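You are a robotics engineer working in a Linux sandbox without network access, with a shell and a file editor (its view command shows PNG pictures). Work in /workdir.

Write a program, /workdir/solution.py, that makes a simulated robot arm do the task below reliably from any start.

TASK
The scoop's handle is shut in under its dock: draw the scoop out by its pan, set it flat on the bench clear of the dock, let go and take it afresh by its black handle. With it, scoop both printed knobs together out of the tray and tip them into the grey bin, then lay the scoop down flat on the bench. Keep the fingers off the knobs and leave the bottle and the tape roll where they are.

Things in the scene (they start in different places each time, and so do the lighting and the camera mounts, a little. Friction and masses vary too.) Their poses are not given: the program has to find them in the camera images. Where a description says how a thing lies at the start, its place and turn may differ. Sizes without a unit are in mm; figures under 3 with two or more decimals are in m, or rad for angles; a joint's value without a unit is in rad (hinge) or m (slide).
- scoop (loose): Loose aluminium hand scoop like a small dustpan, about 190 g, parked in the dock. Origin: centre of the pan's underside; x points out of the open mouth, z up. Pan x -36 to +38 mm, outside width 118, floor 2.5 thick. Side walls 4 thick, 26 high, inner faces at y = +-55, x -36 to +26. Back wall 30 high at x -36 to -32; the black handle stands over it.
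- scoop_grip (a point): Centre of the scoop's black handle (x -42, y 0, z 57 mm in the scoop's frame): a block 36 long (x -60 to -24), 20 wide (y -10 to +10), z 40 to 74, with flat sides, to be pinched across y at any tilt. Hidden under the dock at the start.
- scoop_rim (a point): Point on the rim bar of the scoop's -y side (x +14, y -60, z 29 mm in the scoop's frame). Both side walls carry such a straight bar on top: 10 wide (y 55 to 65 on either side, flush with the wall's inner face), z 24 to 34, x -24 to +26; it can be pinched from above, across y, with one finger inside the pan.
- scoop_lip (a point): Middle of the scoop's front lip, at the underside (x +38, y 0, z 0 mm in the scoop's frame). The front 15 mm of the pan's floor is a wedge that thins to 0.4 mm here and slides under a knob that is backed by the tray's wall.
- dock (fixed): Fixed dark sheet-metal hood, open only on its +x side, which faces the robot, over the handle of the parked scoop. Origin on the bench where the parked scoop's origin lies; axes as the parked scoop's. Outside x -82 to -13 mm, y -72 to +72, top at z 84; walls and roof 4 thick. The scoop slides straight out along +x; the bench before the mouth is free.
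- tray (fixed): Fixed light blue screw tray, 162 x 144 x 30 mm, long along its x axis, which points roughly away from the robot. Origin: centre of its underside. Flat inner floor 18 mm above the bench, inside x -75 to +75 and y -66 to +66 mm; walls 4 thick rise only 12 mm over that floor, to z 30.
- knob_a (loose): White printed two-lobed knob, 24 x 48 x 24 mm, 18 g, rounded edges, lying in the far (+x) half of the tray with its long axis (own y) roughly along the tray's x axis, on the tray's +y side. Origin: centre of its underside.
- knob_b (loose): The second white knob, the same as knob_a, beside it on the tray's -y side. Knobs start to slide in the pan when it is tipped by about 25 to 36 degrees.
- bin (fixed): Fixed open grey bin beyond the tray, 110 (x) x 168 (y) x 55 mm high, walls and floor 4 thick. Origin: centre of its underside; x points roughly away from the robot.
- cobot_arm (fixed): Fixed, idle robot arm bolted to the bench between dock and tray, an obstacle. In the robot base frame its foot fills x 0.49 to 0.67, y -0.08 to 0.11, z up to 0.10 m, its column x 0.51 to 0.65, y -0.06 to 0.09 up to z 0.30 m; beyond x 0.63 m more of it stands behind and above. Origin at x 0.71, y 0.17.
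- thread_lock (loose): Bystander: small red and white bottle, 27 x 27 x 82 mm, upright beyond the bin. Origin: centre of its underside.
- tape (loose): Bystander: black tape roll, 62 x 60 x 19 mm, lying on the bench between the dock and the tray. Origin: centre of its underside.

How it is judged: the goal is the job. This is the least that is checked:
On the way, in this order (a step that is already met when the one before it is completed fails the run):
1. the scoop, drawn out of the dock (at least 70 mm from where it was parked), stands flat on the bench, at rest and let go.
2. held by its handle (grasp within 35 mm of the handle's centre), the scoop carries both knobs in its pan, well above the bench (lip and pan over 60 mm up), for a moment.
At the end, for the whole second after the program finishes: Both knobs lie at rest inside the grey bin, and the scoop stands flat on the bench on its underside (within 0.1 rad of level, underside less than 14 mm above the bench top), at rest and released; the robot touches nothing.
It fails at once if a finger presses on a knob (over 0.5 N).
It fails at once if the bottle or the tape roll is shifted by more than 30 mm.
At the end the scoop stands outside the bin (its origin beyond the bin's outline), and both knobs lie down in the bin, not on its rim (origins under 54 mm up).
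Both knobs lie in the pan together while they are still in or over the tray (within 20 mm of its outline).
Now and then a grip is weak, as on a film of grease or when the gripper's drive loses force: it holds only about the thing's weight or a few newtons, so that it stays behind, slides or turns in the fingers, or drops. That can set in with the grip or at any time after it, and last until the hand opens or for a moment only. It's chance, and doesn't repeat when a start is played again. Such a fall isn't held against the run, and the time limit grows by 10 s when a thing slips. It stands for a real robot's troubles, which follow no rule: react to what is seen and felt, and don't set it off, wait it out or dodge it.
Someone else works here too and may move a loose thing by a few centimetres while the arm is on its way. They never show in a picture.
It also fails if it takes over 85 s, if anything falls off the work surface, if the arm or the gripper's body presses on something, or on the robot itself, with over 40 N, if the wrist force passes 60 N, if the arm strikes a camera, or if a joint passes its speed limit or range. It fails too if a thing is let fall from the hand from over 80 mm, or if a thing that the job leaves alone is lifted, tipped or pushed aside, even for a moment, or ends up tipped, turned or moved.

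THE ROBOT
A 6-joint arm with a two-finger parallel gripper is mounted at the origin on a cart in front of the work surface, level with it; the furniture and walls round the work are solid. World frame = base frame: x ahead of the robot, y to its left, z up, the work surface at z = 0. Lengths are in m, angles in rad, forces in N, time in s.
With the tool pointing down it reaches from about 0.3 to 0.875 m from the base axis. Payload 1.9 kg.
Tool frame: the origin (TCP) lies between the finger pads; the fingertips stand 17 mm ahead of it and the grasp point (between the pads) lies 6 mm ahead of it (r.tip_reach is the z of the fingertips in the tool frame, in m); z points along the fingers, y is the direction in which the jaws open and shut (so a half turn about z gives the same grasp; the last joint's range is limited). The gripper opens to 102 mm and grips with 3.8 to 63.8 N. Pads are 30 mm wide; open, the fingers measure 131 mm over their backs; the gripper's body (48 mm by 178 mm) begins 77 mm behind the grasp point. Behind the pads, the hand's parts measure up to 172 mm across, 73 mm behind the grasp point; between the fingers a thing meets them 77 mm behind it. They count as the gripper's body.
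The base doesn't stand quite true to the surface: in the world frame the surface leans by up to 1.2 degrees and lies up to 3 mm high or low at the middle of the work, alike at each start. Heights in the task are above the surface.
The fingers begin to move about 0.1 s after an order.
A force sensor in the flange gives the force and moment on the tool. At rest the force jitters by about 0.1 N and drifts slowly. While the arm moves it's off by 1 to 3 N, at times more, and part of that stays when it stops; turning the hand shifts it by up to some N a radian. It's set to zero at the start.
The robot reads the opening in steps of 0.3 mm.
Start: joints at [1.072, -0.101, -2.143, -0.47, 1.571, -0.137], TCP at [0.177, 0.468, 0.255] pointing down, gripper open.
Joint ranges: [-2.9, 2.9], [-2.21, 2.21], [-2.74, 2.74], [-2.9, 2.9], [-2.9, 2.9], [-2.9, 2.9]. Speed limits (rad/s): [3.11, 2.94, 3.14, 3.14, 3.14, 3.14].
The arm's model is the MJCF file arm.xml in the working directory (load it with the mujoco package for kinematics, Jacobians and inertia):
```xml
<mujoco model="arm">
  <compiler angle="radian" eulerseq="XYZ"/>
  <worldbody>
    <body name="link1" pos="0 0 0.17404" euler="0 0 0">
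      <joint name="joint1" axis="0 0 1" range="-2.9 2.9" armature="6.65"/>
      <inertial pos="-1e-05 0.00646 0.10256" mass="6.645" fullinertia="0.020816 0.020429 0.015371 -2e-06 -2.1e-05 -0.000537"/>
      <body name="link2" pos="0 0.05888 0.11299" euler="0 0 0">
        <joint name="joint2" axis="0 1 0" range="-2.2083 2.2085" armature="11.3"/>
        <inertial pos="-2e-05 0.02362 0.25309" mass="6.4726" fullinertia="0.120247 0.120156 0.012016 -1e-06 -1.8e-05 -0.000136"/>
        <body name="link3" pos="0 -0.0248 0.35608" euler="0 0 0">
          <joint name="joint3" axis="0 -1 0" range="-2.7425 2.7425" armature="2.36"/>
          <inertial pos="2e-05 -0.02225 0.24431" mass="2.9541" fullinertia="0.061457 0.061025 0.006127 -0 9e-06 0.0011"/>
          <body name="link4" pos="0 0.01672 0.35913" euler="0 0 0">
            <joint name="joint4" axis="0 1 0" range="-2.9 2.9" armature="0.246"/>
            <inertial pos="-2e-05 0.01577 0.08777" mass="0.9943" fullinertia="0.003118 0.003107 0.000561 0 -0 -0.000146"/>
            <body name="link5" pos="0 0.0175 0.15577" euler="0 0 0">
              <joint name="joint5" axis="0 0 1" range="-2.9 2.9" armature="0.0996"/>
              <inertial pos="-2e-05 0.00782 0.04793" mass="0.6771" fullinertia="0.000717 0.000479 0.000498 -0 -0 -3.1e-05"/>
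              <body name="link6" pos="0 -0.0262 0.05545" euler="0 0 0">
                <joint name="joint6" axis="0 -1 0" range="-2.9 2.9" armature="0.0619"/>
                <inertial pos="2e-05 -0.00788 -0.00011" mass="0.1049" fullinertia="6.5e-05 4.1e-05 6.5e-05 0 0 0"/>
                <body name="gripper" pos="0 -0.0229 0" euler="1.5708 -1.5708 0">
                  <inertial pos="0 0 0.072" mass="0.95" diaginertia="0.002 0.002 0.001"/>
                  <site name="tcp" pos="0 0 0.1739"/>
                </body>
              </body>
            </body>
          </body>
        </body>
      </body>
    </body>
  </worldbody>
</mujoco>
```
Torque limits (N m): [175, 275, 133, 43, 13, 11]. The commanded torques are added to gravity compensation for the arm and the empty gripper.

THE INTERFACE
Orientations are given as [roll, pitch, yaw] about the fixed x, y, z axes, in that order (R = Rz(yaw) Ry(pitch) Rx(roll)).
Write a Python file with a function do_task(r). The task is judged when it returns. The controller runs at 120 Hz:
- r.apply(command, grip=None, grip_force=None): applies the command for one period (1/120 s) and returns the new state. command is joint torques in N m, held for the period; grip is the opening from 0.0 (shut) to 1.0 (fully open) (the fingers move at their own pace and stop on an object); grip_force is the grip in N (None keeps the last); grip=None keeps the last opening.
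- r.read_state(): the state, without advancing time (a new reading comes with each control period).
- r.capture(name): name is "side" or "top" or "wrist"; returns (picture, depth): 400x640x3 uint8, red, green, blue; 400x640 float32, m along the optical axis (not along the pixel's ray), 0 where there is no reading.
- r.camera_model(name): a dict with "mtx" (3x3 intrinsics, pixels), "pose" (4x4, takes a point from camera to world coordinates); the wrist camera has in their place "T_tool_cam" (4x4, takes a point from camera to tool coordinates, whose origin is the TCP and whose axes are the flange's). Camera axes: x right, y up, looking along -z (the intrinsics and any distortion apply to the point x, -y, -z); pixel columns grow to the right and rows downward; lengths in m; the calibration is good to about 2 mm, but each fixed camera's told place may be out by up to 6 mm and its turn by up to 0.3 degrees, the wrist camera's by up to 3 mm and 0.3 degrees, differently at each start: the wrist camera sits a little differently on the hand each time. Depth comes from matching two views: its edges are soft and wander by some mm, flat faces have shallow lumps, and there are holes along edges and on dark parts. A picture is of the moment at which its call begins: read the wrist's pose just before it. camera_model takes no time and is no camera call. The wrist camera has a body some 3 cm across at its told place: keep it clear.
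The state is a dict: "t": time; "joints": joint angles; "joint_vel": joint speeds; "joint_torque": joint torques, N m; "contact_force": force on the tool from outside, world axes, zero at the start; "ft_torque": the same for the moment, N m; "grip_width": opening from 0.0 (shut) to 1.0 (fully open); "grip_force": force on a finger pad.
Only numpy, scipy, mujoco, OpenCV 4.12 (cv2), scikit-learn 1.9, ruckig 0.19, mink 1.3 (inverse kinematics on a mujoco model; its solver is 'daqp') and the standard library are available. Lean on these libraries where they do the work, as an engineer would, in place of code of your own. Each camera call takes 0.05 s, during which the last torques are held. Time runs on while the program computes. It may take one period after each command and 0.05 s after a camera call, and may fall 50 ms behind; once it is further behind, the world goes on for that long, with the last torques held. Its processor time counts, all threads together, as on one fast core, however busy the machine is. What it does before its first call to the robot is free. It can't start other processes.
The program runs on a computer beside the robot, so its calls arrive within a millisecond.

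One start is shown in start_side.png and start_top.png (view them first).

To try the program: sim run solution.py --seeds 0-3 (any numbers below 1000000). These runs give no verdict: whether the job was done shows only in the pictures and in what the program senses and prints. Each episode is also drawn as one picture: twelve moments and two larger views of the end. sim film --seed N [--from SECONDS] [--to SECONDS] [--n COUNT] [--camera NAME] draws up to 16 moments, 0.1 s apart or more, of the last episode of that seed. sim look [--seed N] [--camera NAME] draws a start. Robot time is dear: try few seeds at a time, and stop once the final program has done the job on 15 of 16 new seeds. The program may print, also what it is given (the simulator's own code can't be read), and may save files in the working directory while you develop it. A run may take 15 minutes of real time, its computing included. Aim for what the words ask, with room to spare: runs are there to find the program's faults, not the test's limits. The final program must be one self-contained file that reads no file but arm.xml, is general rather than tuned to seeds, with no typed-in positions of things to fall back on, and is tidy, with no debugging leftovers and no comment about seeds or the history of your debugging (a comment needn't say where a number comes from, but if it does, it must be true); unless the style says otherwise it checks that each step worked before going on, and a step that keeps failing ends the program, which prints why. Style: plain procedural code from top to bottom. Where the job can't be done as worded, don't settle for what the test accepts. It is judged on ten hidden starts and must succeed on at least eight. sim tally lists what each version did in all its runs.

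View /workdir/start_side.png

View /workdir/start_top.png

```bash
cd /workdir; ls -la; cat arm.xml; sim --help; nproc; python3 -V
```

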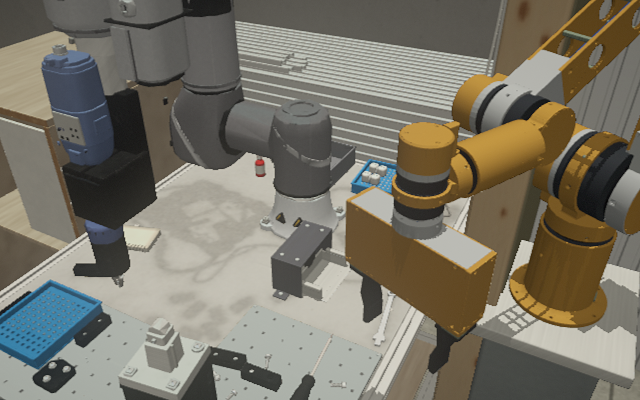

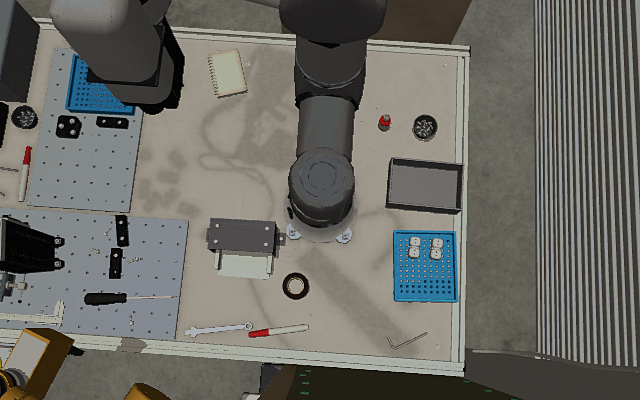

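```text
total 716
drwxr-xr-x  3 agent agent   4096 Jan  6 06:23 .
drwxr-xr-x 23 root  root    4096 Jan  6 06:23 ..
-rw-r--r--  1 agent agent   2091 Jan  1  1970 arm.xml
drwxr-xr-x  2 agent agent   4096 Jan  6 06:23 pics
-rw-r--r--  1 agent agent 362866 Jan  1  1970 start_side.png
-rw-r--r--  1 agent agent 351458 Jan  1  1970 start_top.png
<mujoco model="arm">
  <compiler angle="radian" eulerseq="XYZ"/>
  <worldbody>
    <body name="link1" pos="0 0 0.17404" euler="0 0 0">
      <joint name="joint1" axis="0 0 1" range="-2.9 2.9" armature="6.65"/>
      <inertial pos="-1e-05 0.00646 0.10256" mass="6.645" fullinertia="0.020816 0.020429 0.015371 -2e-06 -2.1e-05 -0.000537"/>
      <body name="link2" pos="0 0.05888 0.11299" euler="0 0 0">
        <joint name="joint2" axis="0 1 0" range="-2.2083 2.2085" armature="11.3"/>
        <inertial pos="-2e-05 0.02362 0.25309" mass="6.4726" fullinertia="0.120247 0.120156 0.012016 -1e-06 -1.8e-05 -0.000136"/>
        <body name="link3" pos="0 -0.0248 0.35608" euler="0 0 0">
          <joint name="joint3" axis="0 -1 0" range="-2.7425 2.7425" armature="2.36"/>
          <inertial pos="2e-05 -0.02225 0.24431" mass="2.9541" fullinertia="0.061457 0.061025 0.006127 -0 9e-06 0.0011"/>
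          <body name="link4" pos="0 0.01672 0.35913" euler="0 0 0">
            <joint name="joint4" axis="0 1 0" range="-2.9 2.9" armature="0.246"/>
            <inertial pos="-2e-05 0.01577 0.08777" mass="0.9943" fullinertia="0.003118 0.003107 0.000561 0 -0 -0.000146"/>
            <body name="link5" pos="0 0.0175 0.15577" euler="0 0 0">
              <joint name="joint5" axis="0 0 1" range="-2.9 2.9" armature="0.0996"/>
              <inertial pos="-2e-05 0.00782 0.04793" mass="0.6771" fullinertia="0.000717 0.000479 0.000498 -0 -0 -3.1e-05"/>
              <body name="link6" pos="0 -0.0262 0.05545" euler="0 0 0">
                <joint name="joint6" axis="0 -1 0" range="-2.9 2.9" armature="0.0619"/>
                <inertial pos="2e-05 -0.00788 -0.00011" mass="0.1049" fullinertia="6.5e-05 4.1e-05 6.5e-05 0 0 0"/>
                <body name="gripper" pos="0 -0.0229 0" euler="1.5708 -1.5708 0">
                  <inertial pos="0 0 0.072" mass="0.95" diaginertia="0.002 0.002 0.001"/>
                  <site name="tcp" pos="0 0 0.1739"/>
                </body>
              </body>
            </body>
          </body>
        </body>
      </body>
    </body>
  </worldbody>
</mujoco>usage: sim [-h] {run,look,film,tally} ...

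positional arguments:
  {run,look,film,tally}

options:
  -h, --help            show this help message and exit
4
Python 3.13.15
```

```bash
cd /workdir; for c in run look film tally; do sim $c --help; done; ls pics
mkdir -p data
cat > probe.py <<'E'
import numpy as np, pickle, time
def do_task(r):
    s=r.read_state(); print(s); print(r.tip_reach, [a for a in dir(r) if not a.startswith('_')])
    out={}
    for n in ['top','side','wrist']:
        cm=r.camera_model(n); print(n,cm)
        out[n]=(cm,)+tuple(r.capture(n))
    out['s']=s
    pickle.dump(out,open('data/p_%d.pkl'%(time.time()*1000%1e8),'wb'))
E
sim run probe.py --seeds 0-0; ls data pics
```

```text
usage: sim run [-h] [--seeds SEEDS] [--film] program

positional arguments:
  program

options:
  -h, --help     show this help message and exit
  --seeds SEEDS
  --film
usage: sim look [-h] [--seed SEED] [--camera CAMERA]

options:
  -h, --help       show this help message and exit
  --seed SEED
  --camera CAMERA
usage: sim film [-h] [--seed SEED] [--from START] [--to STOP] [--n N]
                [--camera CAMERA]

options:
  -h, --help       show this help message and exit
  --seed SEED
  --from START
  --to STOP
  --n N
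  --camera CAMERA
usage: sim tally [-h] [program]

positional arguments:
  program

options:
  -h, --help  show this help message and exit
seed 0: ran (1.45 s)
  peaks (forces smoothed over 0.04 s; joint_speed as a share of its limit): {'wrist_N': 0.03, 'joint_speed': 0.0}
  printed:
    {'t': 0.0, 'joints': array([ 1.07199643, -0.10089657, -2.14339021, -0.46979106,  1.5708062 ,
           -0.13701972]), 'joint_vel': array([ 1.22769556e-03, -7.09805787e-04, -2.47980304e-03, -1.02623625e-03,
           -2.04464769e-03, -8.02167337e-05]), 'joint_torque': array([-1.46991321e-01, -1.60071341e+01,  1.91552653e+01, -4.48789971e+00,
           -1.86743030e-02,  1.64744597e-03]), 'contact_force': array([0., 0., 0.]), 'ft_torque': array([-5.47648114e-05, -7.70558392e-04,  4.66118785e-04]), 'grip_force': 0.0, 'grip_width': 1.0003923107100825}
    0.017 ['MotionError', 'apply', 'camera_model', 'capture', 'read_state', 'tip_reach']
    top {'mtx': array([[596.40832407,   0.        , 313.37722662],
           [  0.        , 596.40832407, 194.44473428],
           [  0.        ,   0.        ,   1.        ]]), 'pose': array([[-0.00479404,  0.98170927, -0.19032586,  0.35031385],
           [-0.99982856, -0.00810973, -0.01664608,  0.02080042],
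           [-0.0178851 ,  0.19021343,  0.98157984,  1.35547534],
           [ 0.        ,  0.        ,  0.        ,  1.        ]])}
    side {'mtx': array([[551.38297241,   0.        , 305.98835005],
           [  0.        , 551.38297241, 200.7228404 ],
           [  0.        ,   0.        ,   1.        ]]), 'pose': array([[-0.87712887,  0.2590846 , -0.4043762 ,  0.04185292],
           [-0.48002302, -0.49913081,  0.72141966,  0.97511042],
           [-0.0149279 ,  0.8268879 ,  0.56216862,  0.81148275],
           [ 0.        ,  0.        ,  0.        ,  1.        ]])}
    wrist {'mtx': array([[374.3897733 ,   0.        , 322.99914318],
           [  0.        , 374.3897733 , 198.53894145],
           [  0.        ,   0.        ,   1.        ]]), 'T_tool_cam': array([[-1.21731960e-03,  9.68521762e-01,  2.48925924e-01,
             7.17774089e-02],
           [ 9.99998976e-01,  1.36638729e-03, -4.26060353e-04,
             9.37546933e-03],
           [-7.52777941e-04,  2.48925150e-01, -9.68522433e-01,
            -1.53512713e-01],
           [ 0.00000000e+00,  0.00000000e+00,  0.00000000e+00,
             1.00000000e+00]])}
1 run
data:
p_16672399.pkl

pics:
```

```bash
cd /workdir; cat > v.py <<'E'
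import pickle,glob,cv2,numpy as np
d=pickle.load(open(glob.glob('data/p_*')[0],'rb'))
cm,im,dp=d['top']
def cloud(cm,dp,T=None):
    K=cm['mtx'];T=cm['pose'] if T is None else T
    v,u=np.mgrid[:400,:640]
    P=np.stack([(u-K[0,2])/K[0,0]*dp,-(v-K[1,2])/K[1,1]*dp,-dp],-1)
    return P@T[:3,:3].T+T[:3,3]
P=cloud(cm,dp)
z=cv2.applyColorMap(np.clip((P[...,2]+.02)/.13*255,0,255).astype('u1'),cv2.COLORMAP_TURBO);z[dp==0]=0
a=np.vstack([im[90:370,160:490,::-1],z[90:370,160:490]])
cv2.imwrite('a.png',cv2.resize(a,None,fx=3,fy=3,interpolation=cv2.INTER_CUBIC))
cv2.imwrite('b.png',d['wrist'][1][...,::-1])
for n,(u,v) in dict(dock=(243,236),pan=(243,265),tray=(425,280),bin=(425,185),tape=(295,273),b1=(350,280),b2=(220,150),b3=(430,90),b4=(430,320),b5=(230,300)).items(): print(n,P[v,u])
E
python3 v.py; sim look --seed 1 --camera top;sim look --seed 2 --camera top; sim look --seed 3
```

View /workdir/a.png

View /workdir/b.png

```text
dock [0.51692363 0.20468805 0.00518436]
pan [0.4510862  0.20357619 0.00478416]
tray [ 0.41522368 -0.20533046  0.00361468]
bin [ 0.62981309 -0.21183756  0.01655833]
tape [0.43253284 0.08602057 0.00316736]
b1 [ 0.41620212 -0.03756376  0.00306157]
b2 [0.71938477 0.261854   0.00815624]
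b3 [0.35031385 0.02080042 1.35547534]
b4 [ 0.32744827 -0.21361796 -0.00100438]
b5 [ 3.73399582e-01  2.32080310e-01 -1.39141847e-05]
picture: /workdir/pics/look_1.png
picture: /workdir/pics/look_2.png
picture: /workdir/pics/look_3.png
```

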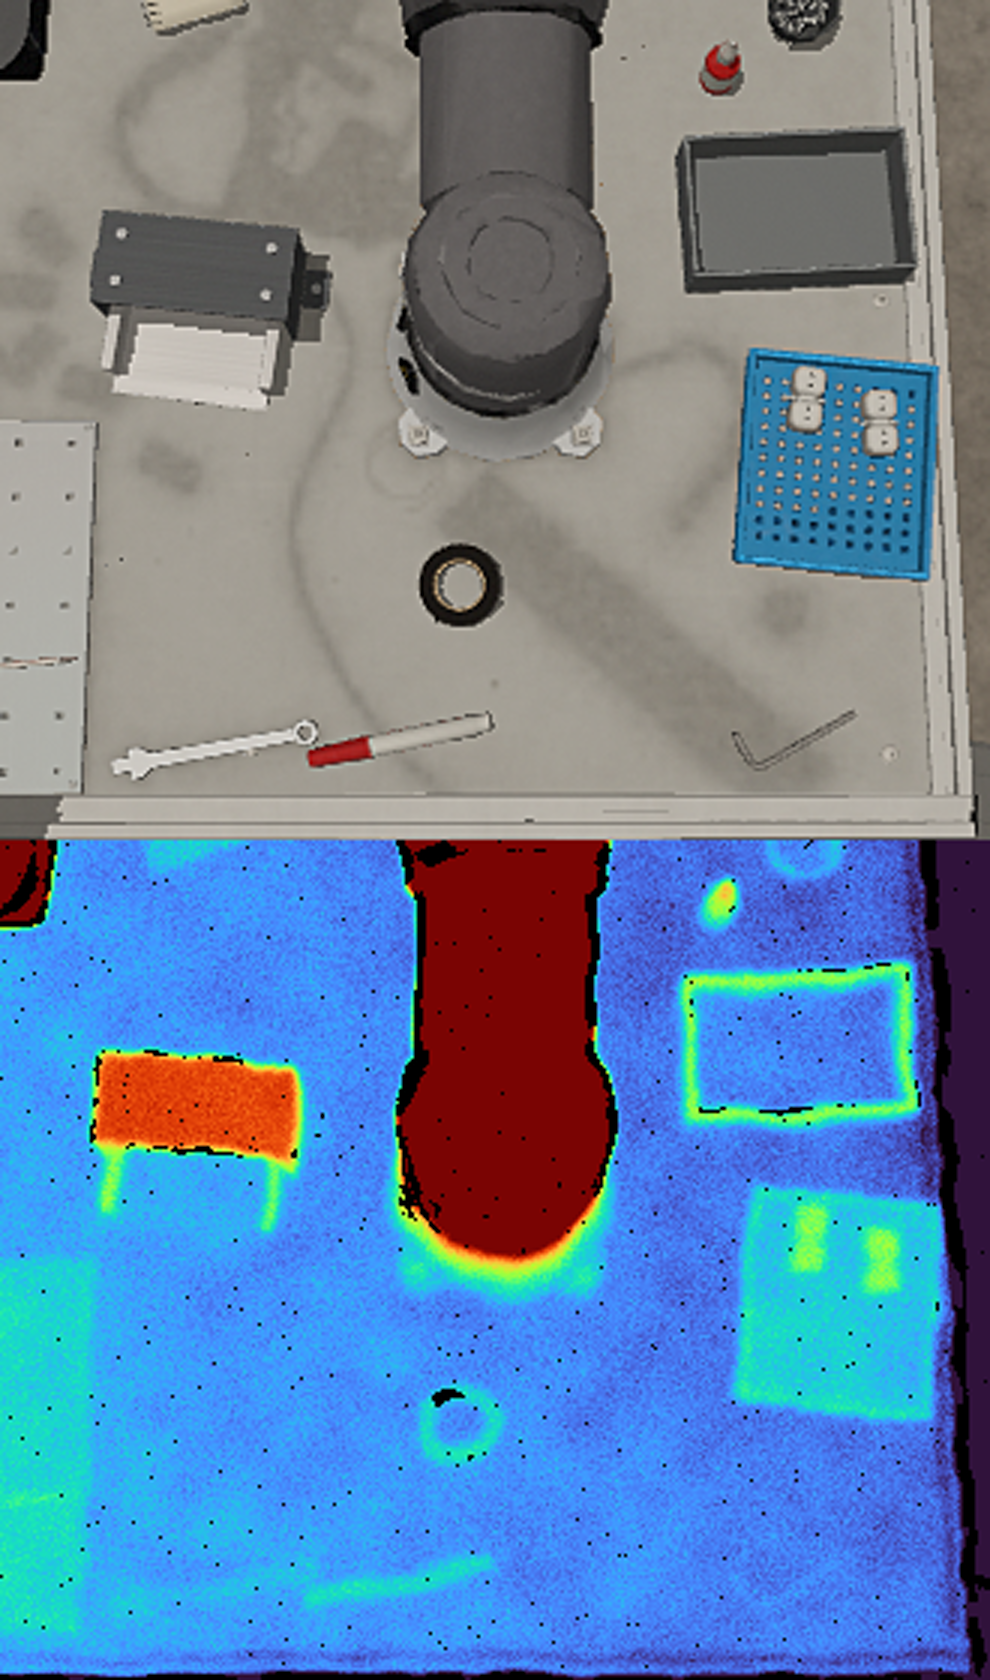

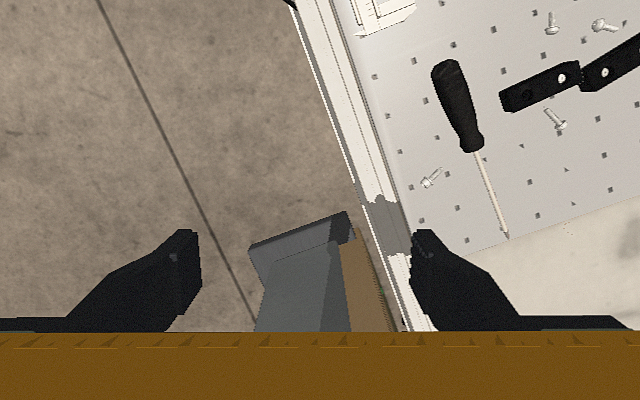

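```bash
cd /workdir; for s in 3 4 5 6 7 8 9 10 11; do sim look --seed $s --camera top >/dev/null; done; python3 -c "
import cv2,numpy as np
I=[cv2.imread(f'pics/look_{i}.png') for i in range(1,10)];print(I[0].shape)
I=[cv2.resize(i,(640,400))[90:370,150:500] for i in I]
cv2.imwrite('a.png',cv2.resize(np.vstack([np.hstack(I[k:k+3]) for k in (0,3,6)]),None,fx=1.7,fy=1.7))"
cat > k.py <<'E'
import mujoco,numpy as np
np.set_printoptions(precision=3,suppress=True)
m=mujoco.MjModel.from_xml_path('arm.xml');d=mujoco.MjData(m)
d.qpos[:]=[1.072, -0.101, -2.143, -0.47, 1.571, -0.137];mujoco.mj_forward(m,d);print(d.site_xpos,d.site_xmat.reshape(3,3),d.xpos)
E
python3 k.py
```

View /workdir/a.png

```text
(400, 640, 3)
[[0.177 0.467 0.255]] [[ 0.354  0.935 -0.001]
 [ 0.935 -0.354 -0.001]
 [-0.001 -0.    -1.   ]] [[ 0.     0.     0.   ]
 [ 0.     0.     0.174]
 [-0.052  0.028  0.287]
 [-0.047 -0.015  0.641]
 [ 0.091  0.274  0.478]
 [ 0.15   0.419  0.478]
 [ 0.177  0.468  0.452]
 [ 0.177  0.468  0.429]]
```

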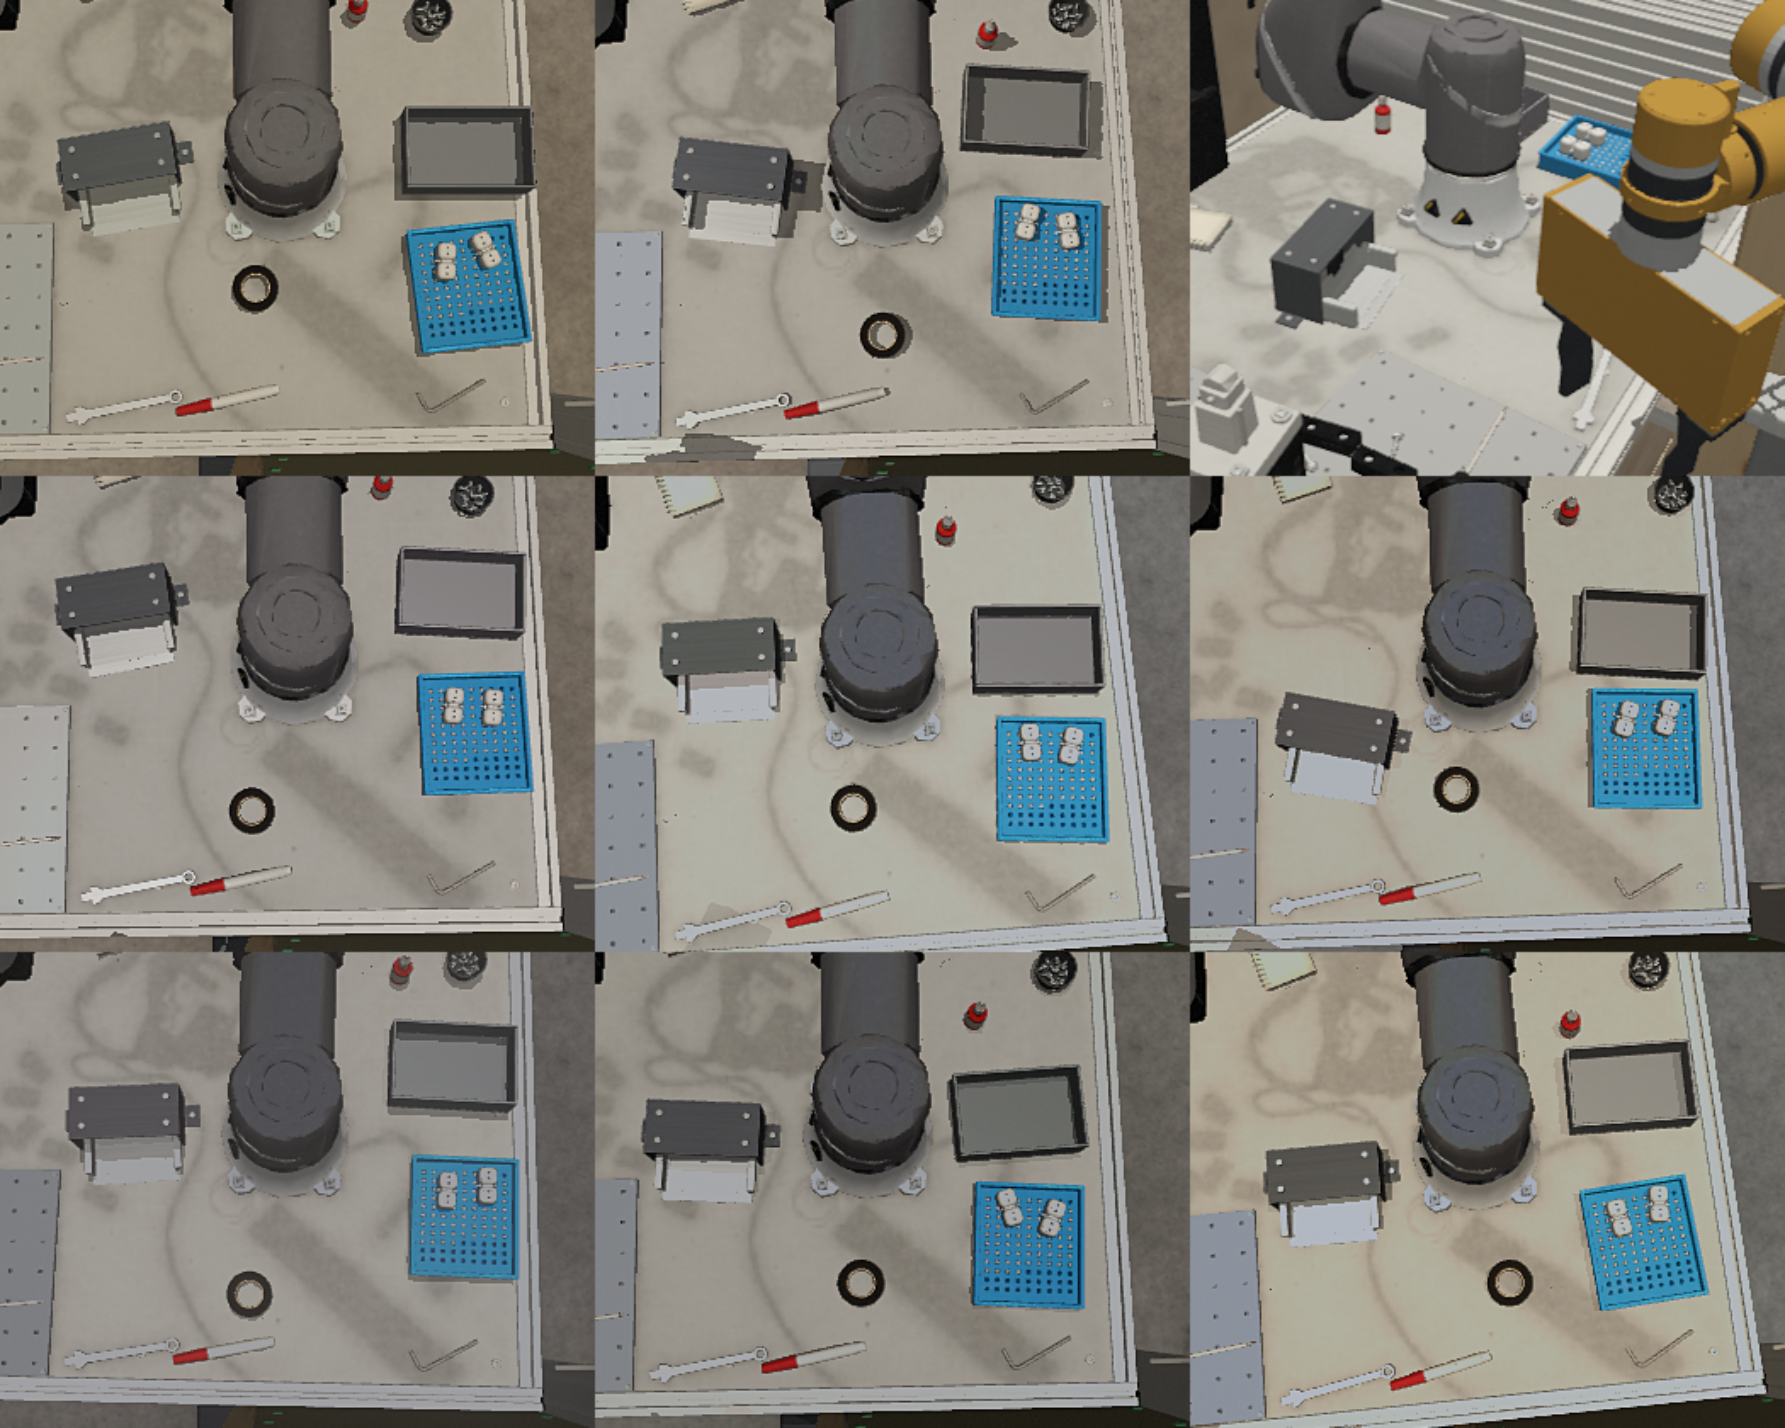

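```bash
cd /workdir; cat > probe.py <<'E'
import numpy as np, pickle, time, mujoco, mink, ruckig
from scipy.spatial.transform import Rotation as Rot
DT=1/120
M=mujoco.MjModel.from_xml_path('arm.xml');D=mujoco.MjData(M)
C=mink.Configuration(M);task=mink.FrameTask('tcp','site',1.0,1.0)
def fk(q):
    D.qpos[:]=q;mujoco.mj_kinematics(M,D);T=np.eye(4);T[:3,:3]=D.site_xmat[0].reshape(3,3);T[:3,3]=D.site_xpos[0];return T
def ik(T,q,n=30):
    C.update(q);task.set_target(mink.SE3.from_matrix(T))
    for i in range(n):
        C.integrate_inplace(mink.solve_ik(C,[task],1.0,'daqp',damping=1e-3 if i<n-5 else 1e-9),1.0)
    return C.q.copy()
def pose(p,yaw,pitch=0):
    T=np.eye(4);T[:3,:3]=Rot.from_euler('xyz',[np.pi,pitch,yaw]).as_matrix();T[:3,3]=p;return T
log=[];I=np.zeros(6)
def step(r,q,v,a,**k):
    global I
    s=r.read_state();D.qpos[:]=s['joints'];D.qvel[:]=s['joint_vel'];mujoco.mj_forward(M,D)
    b=D.qfrc_bias.copy();H=np.zeros((6,6));
    for i in range(6): mujoco.mj_mulM(M,D,H[i],np.eye(6)[i])
    D.qvel[:]=0;mujoco.mj_forward(M,D);b-=D.qfrc_bias
    e=q-s['joints'];w=30
    I+=H@e*w*w*4*DT
    tau=H@(a+w*w*e+1.6*w*(v-s['joint_vel']))+b+I
    s2=r.apply(tau,**k);log.append(np.r_[s['t'],q,v,a,s['joints'],s['joint_vel'],tau,s['contact_force'],s['ft_torque'],s['grip_width'],s['grip_force'],I,tau-b-H@a])
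def movej(r,q0,q1,v=1.2):
    inp=ruckig.InputParameter(6);inp.current_position=q0;inp.target_position=q1;inp.max_velocity=[v]*5+[1.6*v];inp.max_acceleration=[3]*6;inp.max_jerk=[15]*6
    tr=ruckig.Trajectory(6);ruckig.Ruckig(6).calculate(inp,tr)
    for t in np.arange(0,tr.duration+.5,DT): step(r,*map(np.array,tr.at_time(t)))
def do_task(r):
    q=r.read_state()['joints'];out={'views':[]}
    def cap(n):
        s=r.read_state();out['views'].append((n,r.camera_model(n),fk(s['joints']))+tuple(r.capture(n)))
    cap('top');cap('side')
    for T in [pose([.42,.21,.18],0),pose([.42,.21,.14],0),pose([.44,.21,.16],2.5),pose([.38,.1,.2],1.2),pose([.40,-.2,.18],0),pose([.40,-.2,.14],0,-.35),pose([.55,-.22,.18],0)]:
        q1=ik(T,q);movej(r,q,q1);q=q1;print(q.round(2),((fk(r.read_state()['joints'])-T)[:3,3]*1e3).round(2));cap('wrist')
    for i in range(120): step(r,q,0*q,0*q,grip=0.2)
    cap('wrist')
    q1=ik(pose([.45,-.22,.18],0),q);movej(r,q,q1,.06)
    out['log']=np.array(log)
    pickle.dump(out,open('data/q.pkl','wb'))
E
sim run probe.py --seeds 6-6
cat > v.py <<'E'
import pickle,glob,cv2,numpy as np
d=pickle.load(open('data/q.pkl','rb'))
def cloud(cm,dp,T):
    K=cm['mtx'];T=cm['pose'] if 'pose' in cm else T@cm['T_tool_cam']
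    v,u=np.mgrid[:400,:640]
    P=np.stack([(u-K[0,2])/K[0,0]*dp,-(v-K[1,2])/K[1,1]*dp,-dp],-1)
    return P@T[:3,:3].T+T[:3,3]
R=[]
for n,cm,T,im,dp in d['views'][2:]:
    P=cloud(cm,dp,T)
    z=cv2.applyColorMap(np.clip((P[...,2]+.01)/.11*255,0,255).astype('u1'),cv2.COLORMAP_TURBO);z[dp==0]=0
    R.append(np.hstack([im[...,::-1],z]))
cv2.imwrite('a.png',np.vstack(R[:4]));cv2.imwrite('b.png',np.vstack(R[4:]))
E
python3 v.py; python3 -c "import matplotlib"
```

View /workdir/a.png

View /workdir/b.png

```text
seed 6: ran (20.88 s)
  peaks (forces smoothed over 0.04 s; joint_speed as a share of its limit): {'wrist_N': 1.59, 'joint_speed': 0.61}
  printed:
    [ 0.32 -0.04 -2.34 -0.73  1.57  0.32] [ 0.03 -0.06 -0.03]
    [ 0.32  0.08 -2.38 -0.89  1.57  0.32] [ 0.01 -0.01 -0.01]
    [ 0.3   0.06 -2.31 -0.81  1.57 -2.2 ] [ 0.02 -0.01  0.03]
    [ 0.08 -0.36 -2.51 -0.58  1.57 -1.12] [-0.03 -0.03 -0.02]
    [-0.62 -0.11 -2.4  -0.72  1.57 -0.62] [-0.01 -0.07  0.01]
    [-0.73  0.18 -2.66 -1.54  1.8  -0.7 ] [0.01 0.01 0.05]
    [-0.5   0.28 -1.97 -0.68  1.57 -0.5 ] [-0.04  0.01 -0.05]
seed 6 drawn, picture: /workdir/pics/film_2_6.png
1 run
Traceback (most recent call last):
  File "<string>", line 1, in <module>
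    import matplotlib
ModuleNotFoundError: No module named 'matplotlib'
```

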